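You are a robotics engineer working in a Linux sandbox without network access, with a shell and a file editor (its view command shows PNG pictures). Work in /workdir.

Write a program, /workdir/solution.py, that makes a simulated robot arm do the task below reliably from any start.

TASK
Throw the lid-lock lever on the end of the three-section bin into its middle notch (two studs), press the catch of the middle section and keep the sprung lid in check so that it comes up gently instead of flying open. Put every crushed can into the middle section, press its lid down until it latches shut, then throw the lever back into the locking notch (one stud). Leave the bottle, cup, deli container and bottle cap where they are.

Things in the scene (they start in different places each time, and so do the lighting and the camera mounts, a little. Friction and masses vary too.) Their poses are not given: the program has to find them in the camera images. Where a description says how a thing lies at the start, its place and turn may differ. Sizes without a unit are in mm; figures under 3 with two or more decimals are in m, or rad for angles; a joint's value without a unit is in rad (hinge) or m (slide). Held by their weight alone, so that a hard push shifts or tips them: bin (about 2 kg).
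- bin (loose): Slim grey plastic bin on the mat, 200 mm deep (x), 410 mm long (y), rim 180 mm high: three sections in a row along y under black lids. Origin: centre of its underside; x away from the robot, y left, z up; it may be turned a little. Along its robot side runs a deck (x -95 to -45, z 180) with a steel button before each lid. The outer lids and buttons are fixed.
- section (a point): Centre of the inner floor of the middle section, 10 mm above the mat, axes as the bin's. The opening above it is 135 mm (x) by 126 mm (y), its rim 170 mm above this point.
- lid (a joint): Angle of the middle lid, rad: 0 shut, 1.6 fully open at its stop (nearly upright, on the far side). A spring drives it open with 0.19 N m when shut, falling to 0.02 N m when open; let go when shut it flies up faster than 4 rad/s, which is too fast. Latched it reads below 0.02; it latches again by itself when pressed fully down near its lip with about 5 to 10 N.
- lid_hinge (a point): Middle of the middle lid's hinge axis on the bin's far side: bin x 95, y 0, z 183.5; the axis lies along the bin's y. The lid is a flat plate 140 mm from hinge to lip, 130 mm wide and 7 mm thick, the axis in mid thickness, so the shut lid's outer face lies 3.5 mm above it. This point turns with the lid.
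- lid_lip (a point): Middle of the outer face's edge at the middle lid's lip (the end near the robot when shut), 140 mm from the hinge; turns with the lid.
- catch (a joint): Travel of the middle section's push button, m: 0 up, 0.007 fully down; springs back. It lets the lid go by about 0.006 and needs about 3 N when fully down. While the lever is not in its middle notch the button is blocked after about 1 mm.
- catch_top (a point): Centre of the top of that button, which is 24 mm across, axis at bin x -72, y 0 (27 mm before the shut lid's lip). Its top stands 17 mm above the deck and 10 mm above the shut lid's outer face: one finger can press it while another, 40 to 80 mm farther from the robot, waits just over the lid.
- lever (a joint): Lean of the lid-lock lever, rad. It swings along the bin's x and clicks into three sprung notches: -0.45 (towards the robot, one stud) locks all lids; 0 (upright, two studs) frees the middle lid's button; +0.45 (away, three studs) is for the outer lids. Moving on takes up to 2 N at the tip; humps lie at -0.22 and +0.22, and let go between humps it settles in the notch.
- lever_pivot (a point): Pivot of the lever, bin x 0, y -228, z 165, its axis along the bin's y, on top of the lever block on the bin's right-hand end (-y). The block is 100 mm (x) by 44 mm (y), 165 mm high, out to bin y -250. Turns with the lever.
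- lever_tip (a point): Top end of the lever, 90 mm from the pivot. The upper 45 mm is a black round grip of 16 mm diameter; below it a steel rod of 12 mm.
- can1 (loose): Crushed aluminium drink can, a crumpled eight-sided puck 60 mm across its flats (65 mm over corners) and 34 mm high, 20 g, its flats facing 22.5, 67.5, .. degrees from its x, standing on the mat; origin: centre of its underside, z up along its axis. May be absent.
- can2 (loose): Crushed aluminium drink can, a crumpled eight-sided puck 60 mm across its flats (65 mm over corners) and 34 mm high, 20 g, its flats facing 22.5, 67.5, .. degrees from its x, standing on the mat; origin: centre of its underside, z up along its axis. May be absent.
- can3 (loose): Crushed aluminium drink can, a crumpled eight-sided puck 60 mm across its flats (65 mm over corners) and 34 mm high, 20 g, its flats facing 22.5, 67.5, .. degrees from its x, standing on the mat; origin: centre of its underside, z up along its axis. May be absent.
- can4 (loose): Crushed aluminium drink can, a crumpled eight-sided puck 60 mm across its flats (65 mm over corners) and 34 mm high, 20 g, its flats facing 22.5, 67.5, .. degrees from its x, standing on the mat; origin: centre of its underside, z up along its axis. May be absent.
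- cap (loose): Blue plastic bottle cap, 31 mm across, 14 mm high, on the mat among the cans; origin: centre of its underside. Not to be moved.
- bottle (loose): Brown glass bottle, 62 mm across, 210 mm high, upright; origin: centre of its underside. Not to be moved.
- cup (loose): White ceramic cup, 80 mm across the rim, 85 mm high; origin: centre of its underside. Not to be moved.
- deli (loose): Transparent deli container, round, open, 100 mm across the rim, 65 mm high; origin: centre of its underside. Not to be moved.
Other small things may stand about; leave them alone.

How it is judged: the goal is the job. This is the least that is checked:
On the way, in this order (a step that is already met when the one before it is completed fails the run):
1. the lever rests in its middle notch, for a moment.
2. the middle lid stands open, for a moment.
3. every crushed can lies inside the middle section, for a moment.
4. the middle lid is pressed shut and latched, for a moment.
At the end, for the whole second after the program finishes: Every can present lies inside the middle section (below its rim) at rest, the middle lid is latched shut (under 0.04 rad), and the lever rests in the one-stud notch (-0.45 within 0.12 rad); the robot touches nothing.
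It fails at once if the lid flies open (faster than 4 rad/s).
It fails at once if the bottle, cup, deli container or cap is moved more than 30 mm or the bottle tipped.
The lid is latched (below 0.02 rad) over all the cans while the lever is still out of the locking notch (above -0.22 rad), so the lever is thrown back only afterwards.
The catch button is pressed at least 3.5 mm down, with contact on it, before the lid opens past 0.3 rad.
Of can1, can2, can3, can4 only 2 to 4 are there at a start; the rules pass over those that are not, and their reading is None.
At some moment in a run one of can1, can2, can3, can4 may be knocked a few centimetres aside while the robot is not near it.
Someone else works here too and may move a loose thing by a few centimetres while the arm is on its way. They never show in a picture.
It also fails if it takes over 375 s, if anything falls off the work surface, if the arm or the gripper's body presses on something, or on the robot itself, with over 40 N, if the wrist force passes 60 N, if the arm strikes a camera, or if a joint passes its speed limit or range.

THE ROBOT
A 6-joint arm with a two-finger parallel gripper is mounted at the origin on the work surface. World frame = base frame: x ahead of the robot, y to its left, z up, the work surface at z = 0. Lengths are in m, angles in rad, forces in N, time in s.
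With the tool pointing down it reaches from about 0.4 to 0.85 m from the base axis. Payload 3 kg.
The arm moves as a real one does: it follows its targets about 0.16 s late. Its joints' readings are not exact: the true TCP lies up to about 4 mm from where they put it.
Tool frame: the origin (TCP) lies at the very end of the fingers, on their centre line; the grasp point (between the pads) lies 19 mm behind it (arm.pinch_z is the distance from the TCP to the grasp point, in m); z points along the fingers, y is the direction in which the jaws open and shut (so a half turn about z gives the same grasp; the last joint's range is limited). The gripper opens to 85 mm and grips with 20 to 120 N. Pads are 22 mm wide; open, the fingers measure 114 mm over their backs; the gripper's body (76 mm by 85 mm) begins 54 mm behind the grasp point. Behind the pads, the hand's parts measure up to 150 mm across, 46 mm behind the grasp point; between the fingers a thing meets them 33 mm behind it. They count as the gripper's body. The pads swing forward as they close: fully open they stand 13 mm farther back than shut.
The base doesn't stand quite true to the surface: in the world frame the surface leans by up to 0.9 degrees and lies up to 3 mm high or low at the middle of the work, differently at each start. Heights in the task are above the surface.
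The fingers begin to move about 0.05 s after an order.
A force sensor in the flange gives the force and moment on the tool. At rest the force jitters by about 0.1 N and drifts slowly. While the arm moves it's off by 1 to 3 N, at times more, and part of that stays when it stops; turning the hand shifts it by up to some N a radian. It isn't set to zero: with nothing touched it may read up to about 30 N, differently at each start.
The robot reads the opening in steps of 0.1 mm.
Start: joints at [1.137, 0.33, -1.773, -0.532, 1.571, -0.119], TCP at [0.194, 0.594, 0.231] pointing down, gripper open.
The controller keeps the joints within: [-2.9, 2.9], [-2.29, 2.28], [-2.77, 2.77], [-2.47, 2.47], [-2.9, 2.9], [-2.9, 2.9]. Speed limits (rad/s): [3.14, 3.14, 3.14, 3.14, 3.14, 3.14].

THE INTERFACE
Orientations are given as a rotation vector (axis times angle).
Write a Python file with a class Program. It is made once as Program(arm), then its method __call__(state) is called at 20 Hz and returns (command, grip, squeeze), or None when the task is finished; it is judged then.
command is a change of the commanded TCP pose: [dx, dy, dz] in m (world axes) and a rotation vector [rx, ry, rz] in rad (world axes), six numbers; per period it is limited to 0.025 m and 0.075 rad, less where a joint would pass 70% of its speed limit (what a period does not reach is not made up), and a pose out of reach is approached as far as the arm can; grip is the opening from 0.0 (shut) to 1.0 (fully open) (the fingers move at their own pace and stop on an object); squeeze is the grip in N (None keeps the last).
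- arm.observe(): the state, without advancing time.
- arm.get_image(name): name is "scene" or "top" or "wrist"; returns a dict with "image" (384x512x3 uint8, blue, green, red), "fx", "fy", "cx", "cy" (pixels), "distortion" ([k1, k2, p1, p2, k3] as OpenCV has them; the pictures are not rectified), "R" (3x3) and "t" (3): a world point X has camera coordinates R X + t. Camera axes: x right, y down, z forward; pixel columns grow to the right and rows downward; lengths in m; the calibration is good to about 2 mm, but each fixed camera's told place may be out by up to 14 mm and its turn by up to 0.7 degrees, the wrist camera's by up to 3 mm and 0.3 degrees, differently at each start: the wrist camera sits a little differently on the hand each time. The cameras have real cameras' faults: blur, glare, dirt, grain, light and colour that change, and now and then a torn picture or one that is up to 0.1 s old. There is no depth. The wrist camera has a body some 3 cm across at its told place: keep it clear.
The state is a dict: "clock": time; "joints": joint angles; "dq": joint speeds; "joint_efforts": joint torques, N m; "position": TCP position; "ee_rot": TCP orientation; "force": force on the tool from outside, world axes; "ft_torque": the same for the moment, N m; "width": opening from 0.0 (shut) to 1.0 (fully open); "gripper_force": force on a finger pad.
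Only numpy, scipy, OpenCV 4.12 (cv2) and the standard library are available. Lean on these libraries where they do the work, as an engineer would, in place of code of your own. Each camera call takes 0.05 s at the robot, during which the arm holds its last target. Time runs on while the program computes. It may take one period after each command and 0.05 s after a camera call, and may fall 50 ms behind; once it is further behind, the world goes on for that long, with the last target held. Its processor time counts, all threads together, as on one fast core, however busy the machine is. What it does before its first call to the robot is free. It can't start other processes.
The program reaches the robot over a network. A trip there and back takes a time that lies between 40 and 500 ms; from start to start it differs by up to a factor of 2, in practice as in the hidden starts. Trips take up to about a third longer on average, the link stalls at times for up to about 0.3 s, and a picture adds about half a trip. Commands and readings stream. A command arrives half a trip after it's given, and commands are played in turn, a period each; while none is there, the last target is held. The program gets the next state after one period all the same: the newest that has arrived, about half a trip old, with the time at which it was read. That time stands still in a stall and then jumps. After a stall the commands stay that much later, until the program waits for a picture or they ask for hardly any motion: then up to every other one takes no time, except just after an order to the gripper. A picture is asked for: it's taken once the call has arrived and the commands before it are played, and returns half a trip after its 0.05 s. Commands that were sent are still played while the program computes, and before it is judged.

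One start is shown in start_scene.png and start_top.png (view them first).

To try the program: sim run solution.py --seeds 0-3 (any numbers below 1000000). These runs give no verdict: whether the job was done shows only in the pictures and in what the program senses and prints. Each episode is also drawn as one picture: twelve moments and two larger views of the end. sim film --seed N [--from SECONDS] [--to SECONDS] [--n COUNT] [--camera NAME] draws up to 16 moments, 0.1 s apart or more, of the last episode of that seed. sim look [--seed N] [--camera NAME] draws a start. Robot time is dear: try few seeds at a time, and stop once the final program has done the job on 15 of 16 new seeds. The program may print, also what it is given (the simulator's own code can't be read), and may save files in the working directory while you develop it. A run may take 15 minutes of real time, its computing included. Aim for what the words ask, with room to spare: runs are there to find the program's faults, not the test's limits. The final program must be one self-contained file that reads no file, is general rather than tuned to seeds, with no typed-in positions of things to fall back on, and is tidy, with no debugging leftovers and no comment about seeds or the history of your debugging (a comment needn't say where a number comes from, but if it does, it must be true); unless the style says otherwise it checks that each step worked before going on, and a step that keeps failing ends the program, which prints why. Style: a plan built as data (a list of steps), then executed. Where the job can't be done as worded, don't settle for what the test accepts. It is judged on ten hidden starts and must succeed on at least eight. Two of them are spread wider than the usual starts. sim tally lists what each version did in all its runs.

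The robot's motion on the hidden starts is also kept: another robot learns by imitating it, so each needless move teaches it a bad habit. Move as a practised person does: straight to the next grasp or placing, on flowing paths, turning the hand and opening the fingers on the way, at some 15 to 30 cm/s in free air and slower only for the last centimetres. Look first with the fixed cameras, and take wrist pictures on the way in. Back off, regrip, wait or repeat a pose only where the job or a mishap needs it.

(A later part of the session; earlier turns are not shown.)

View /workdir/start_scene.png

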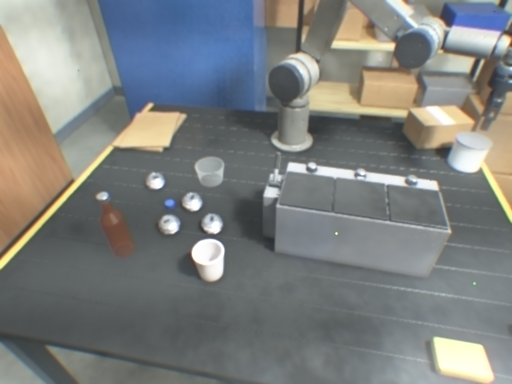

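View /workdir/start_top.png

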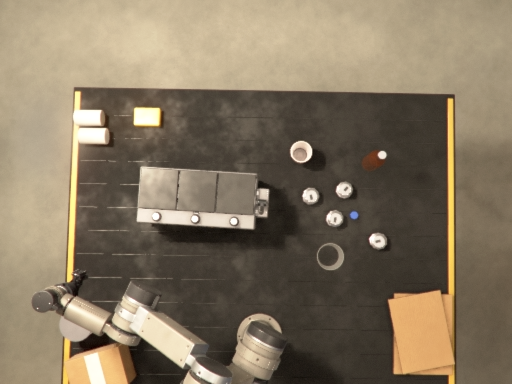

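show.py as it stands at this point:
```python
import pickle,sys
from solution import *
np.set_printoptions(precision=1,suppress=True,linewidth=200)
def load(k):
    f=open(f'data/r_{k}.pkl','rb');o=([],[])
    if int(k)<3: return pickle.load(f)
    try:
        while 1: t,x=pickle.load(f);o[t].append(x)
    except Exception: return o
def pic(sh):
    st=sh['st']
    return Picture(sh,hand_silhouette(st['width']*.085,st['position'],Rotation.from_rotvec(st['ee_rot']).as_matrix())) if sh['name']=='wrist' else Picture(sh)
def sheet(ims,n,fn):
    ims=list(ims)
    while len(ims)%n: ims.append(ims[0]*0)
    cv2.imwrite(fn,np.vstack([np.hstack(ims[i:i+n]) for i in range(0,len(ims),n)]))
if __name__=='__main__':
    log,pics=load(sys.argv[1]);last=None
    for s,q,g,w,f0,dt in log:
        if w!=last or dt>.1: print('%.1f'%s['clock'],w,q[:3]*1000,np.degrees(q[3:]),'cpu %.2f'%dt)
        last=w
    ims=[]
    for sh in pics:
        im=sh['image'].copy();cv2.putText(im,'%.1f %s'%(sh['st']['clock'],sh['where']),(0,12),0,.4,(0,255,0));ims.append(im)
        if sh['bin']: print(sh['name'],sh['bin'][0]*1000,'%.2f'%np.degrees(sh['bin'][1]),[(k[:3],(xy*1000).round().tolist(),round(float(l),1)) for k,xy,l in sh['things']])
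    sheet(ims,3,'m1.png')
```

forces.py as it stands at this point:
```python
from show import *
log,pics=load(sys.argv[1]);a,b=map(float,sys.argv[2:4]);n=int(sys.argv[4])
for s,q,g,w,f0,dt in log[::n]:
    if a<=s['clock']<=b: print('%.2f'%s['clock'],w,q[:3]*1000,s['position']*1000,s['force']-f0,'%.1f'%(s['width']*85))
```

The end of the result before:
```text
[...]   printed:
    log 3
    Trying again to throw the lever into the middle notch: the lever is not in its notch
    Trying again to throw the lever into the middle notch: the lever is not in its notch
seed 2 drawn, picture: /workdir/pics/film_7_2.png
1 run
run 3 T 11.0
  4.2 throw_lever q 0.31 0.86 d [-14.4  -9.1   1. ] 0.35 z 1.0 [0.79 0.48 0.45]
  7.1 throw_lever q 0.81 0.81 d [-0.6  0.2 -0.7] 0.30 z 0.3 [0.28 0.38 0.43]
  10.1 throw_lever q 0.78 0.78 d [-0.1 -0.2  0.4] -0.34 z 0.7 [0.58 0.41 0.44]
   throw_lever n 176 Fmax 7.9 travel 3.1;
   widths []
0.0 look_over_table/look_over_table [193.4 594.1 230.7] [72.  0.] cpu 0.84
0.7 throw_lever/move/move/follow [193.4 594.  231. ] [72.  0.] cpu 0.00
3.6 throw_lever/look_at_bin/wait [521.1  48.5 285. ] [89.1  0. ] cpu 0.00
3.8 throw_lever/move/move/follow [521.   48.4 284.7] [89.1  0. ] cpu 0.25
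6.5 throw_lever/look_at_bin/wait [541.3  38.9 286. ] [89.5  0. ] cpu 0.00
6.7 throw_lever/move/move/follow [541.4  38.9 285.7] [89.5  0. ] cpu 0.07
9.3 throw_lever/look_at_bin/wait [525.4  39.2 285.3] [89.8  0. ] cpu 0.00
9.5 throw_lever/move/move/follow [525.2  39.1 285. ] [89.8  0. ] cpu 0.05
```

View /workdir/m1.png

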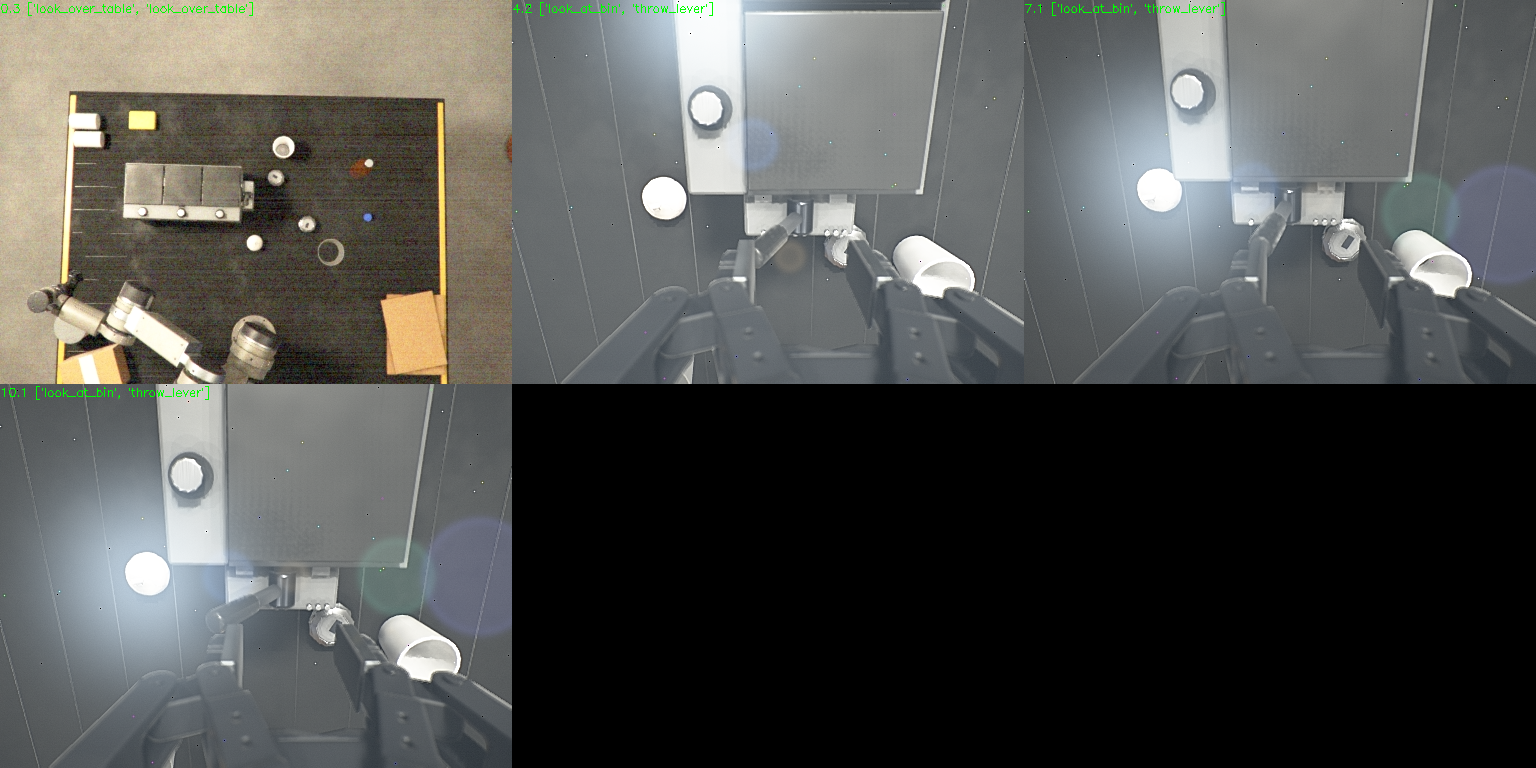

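```bash
cd /workdir; cat > t5.py <<'E'
from show import *
import time
A=np.arange(-.8,.81,.03)
for k in sys.argv[1:]:
    log,pics=load(k)
    for sh in pics:
        if sh['where'][:2]==['look_at_bin','throw_lever']:
            p=pic(sh);f,q=track_bin(p,Frame(*sh['bin']),True)
            if q<.5: continue
            t=time.time();e=np.array([lever_evidence(p,f,a) for a in A]);i=e.argmax();o=np.where(abs(A-A[i])>.12,e,0)
            print(k,'%.1f best %.2f ev %.2f second %.2f at %.2f  t %.2f'%(sh['st']['clock'],A[i],e[i],o.max(),A[o.argmax()],time.time()-t))
E
python3 t5.py 0 1 2 3; python3 forces.py 3 4.5 11.2 3
```

```text
0 4.2 best -0.47 ev 0.78 second 0.49 at -0.11  t 0.09
0 7.2 best -0.02 ev 0.77 second 0.46 at 0.34  t 0.10
0 47.3 best -0.44 ev 0.77 second 0.54 at -0.23  t 0.10
1 4.5 best -0.41 ev 0.76 second 0.46 at -0.29  t 0.16
1 7.6 best 0.01 ev 0.80 second 0.51 at -0.14  t 0.10
1 59.4 best -0.44 ev 0.67 second 0.45 at -0.11  t 0.10
2 3.9 best -0.44 ev 0.79 second 0.64 at -0.17  t 0.12
2 6.6 best 0.01 ev 0.76 second 0.64 at -0.11  t 0.11
2 55.0 best -0.44 ev 0.79 second 0.72 at -0.26  t 0.11
3 4.2 best -0.44 ev 0.79 second 0.50 at -0.56  t 0.10
3 7.1 best -0.20 ev 0.76 second 0.47 at -0.32  t 0.10
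3 10.1 best -0.56 ev 0.67 second 0.46 at 0.25  t 0.10
4.58 throw_lever/move/move/follow [517.   44.2 273. ] [521.2  48.8 285.6] [0.4 0.2 0.8] 46.0
4.72 throw_lever/move/move/follow [511.3  38.4 256.5] [521.2  48.8 285.6] [0.6 0.1 0.6] 46.0
4.88 throw_lever/move/move/follow [508.3  35.2 247.7] [523.   47.8 287. ] [ 1.1 -0.2  1.5] 46.0
5.04 throw_lever/move/move/follow [505.6  32.4 239.9] [518.6  44.  275. ] [-0.9 -0.2 -0.4] 46.0
5.18 throw_lever/move/move/follow [503.   29.6 232.1] [514.   39.3 261.5] [ 0.1 -0.3 -0.9] 46.0
5.34 throw_lever/move/move/follow [504.3  26.9 225.3] [509.7  35.7 250.3] [-0.1 -0.1 -0.2] 46.0
5.48 throw_lever/move/move/follow [512.3  26.2 225.5] [506.7  33.  242.3] [-0.3  0.4 -0.3] 46.0
5.63 throw_lever/move/move/follow [515.6  26.2 226.3] [503.9  30.3 234.1] [-0.2  0.  -0.1] 46.0
5.78 throw_lever/move/move/follow [517.   26.9 229.5] [504.8  27.7 227.4] [-0.   0.1  0.9] 46.0
5.93 throw_lever/move/move/follow [523.   29.9 243.5] [507.9  26.9 222.6] [-0.6 -0.7 -0.9] 46.0
6.09 throw_lever/move/move/follow [531.2  33.9 262.5] [514.1  26.4 225.6] [-2.8  1.7 -1.4] 46.0
6.23 throw_lever/move/move/follow [538.4  37.5 279.4] [517.6  26.1 229.9] [-1.3 -0.2 -2.2] 46.0
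6.38 throw_lever/move/move/follow [541.2  38.9 285.7] [522.6  26.2 238.4] [-1.5 -0.3 -2.9] 46.0
6.53 throw_lever/look_at_bin/wait [541.3  38.9 286. ] [530.6  29.3 255.5] [ 1.6 -0.5 -0.3] 46.0
6.69 throw_lever/move/move/follow [541.4  38.9 285.7] [538.2  32.8 272.9] [ 0.5 -0.  -0.7] 46.0
7.28 throw_lever/move/move/follow [544.2  37.5 278.6] [541.4  39.  286.4] [-0.6  0.1  0.1] 46.0
7.43 throw_lever/move/move/follow [551.8  33.7 259.7] [541.4  39.2 286.5] [-0.3  0.2  0.1] 46.0
7.58 throw_lever/move/move/follow [559.8  29.6 239.6] [541.4  39.2 286.5] [-0.3  0.5 -0.1] 46.0
7.73 throw_lever/move/move/follow [563.4  26.8 226.3] [545.6  38.9 285.3] [-0.2  0.2  1.5] 46.0
7.88 throw_lever/move/move/follow [556.2  26.1 224.4] [551.9  38.5 269.4] [-0.4 -0.2  0.2] 46.0
8.03 throw_lever/move/move/follow [547.5  26.1 226.3] [559.7  35.4 250.1] [-0.   0.3  0.3] 46.0
8.18 throw_lever/move/move/follow [538.9  26.2 228.2] [563.3  31.9 234.4] [ 0.6 -0.2  0.1] 46.0
8.33 throw_lever/move/move/follow [530.2  26.2 230.1] [557.5  28.9 225.3] [1.6 0.3 0.5] 46.0
8.47 throw_lever/move/move/follow [522.8  26.2 231.8] [549.8  27.4 224.3] [ 1.2 -0.4 -0.2] 46.0
8.63 throw_lever/move/move/follow [521.3  26.3 232.4] [540.8  26.7 227.9] [ 1.7 -0.4 -0.6] 46.0
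8.77 throw_lever/move/move/follow [521.9  28.1 239.7] [534.3  26.4 230.6] [ 2.6 -0.1 -1.3] 46.0
8.93 throw_lever/move/move/follow [523.3  32.7 258.7] [526.3  26.3 233.2] [ 2.6  0.5 -0.8] 46.0
9.07 throw_lever/move/move/follow [524.8  37.4 277.7] [522.8  26.5 233.6] [ 3.7  0.2 -0.8] 46.0
9.23 throw_lever/move/move/follow [525.3  39.1 285. ] [519.2  26.8 235.2] [ 4.1  0.5 -2.7] 46.0
9.38 throw_lever/look_at_bin/wait [525.4  39.2 285.3] [520.6  27.9 250.7] [-0.5  0.  -0.2] 46.0
9.53 throw_lever/move/move/follow [525.2  39.1 285. ] [522.2  31.7 268.1] [-0.3 -0.6 -0.4] 46.0
10.21 throw_lever/move/move/follow [522.3  37.7 278. ] [525.3  39.4 285.6] [-0.  -0.1 -0.5] 46.0
10.36 throw_lever/move/move/follow [514.5  33.9 259.5] [525.4  39.4 285.8] [ 0.2 -0.2 -0.5] 46.0
10.49 throw_lever/move/move/follow [506.1  29.8 239.7] [525.4  39.4 285.7] [-0.1 -0.3 -0.6] 46.0
10.65 throw_lever/move/move/follow [502.3  27.  226.5] [523.4  39.6 280.7] [1.1 0.7 0.6] 46.0
10.79 throw_lever/move/move/follow [509.5  26.2 224.8] [516.7  38.7 266.4] [-0.1  0.1  0.3] 46.0
10.95 throw_lever/move/move/follow [518.1  26.1 226.7] [508.8  34.9 249.3] [ 0.3 -0.   0.3] 46.0
```

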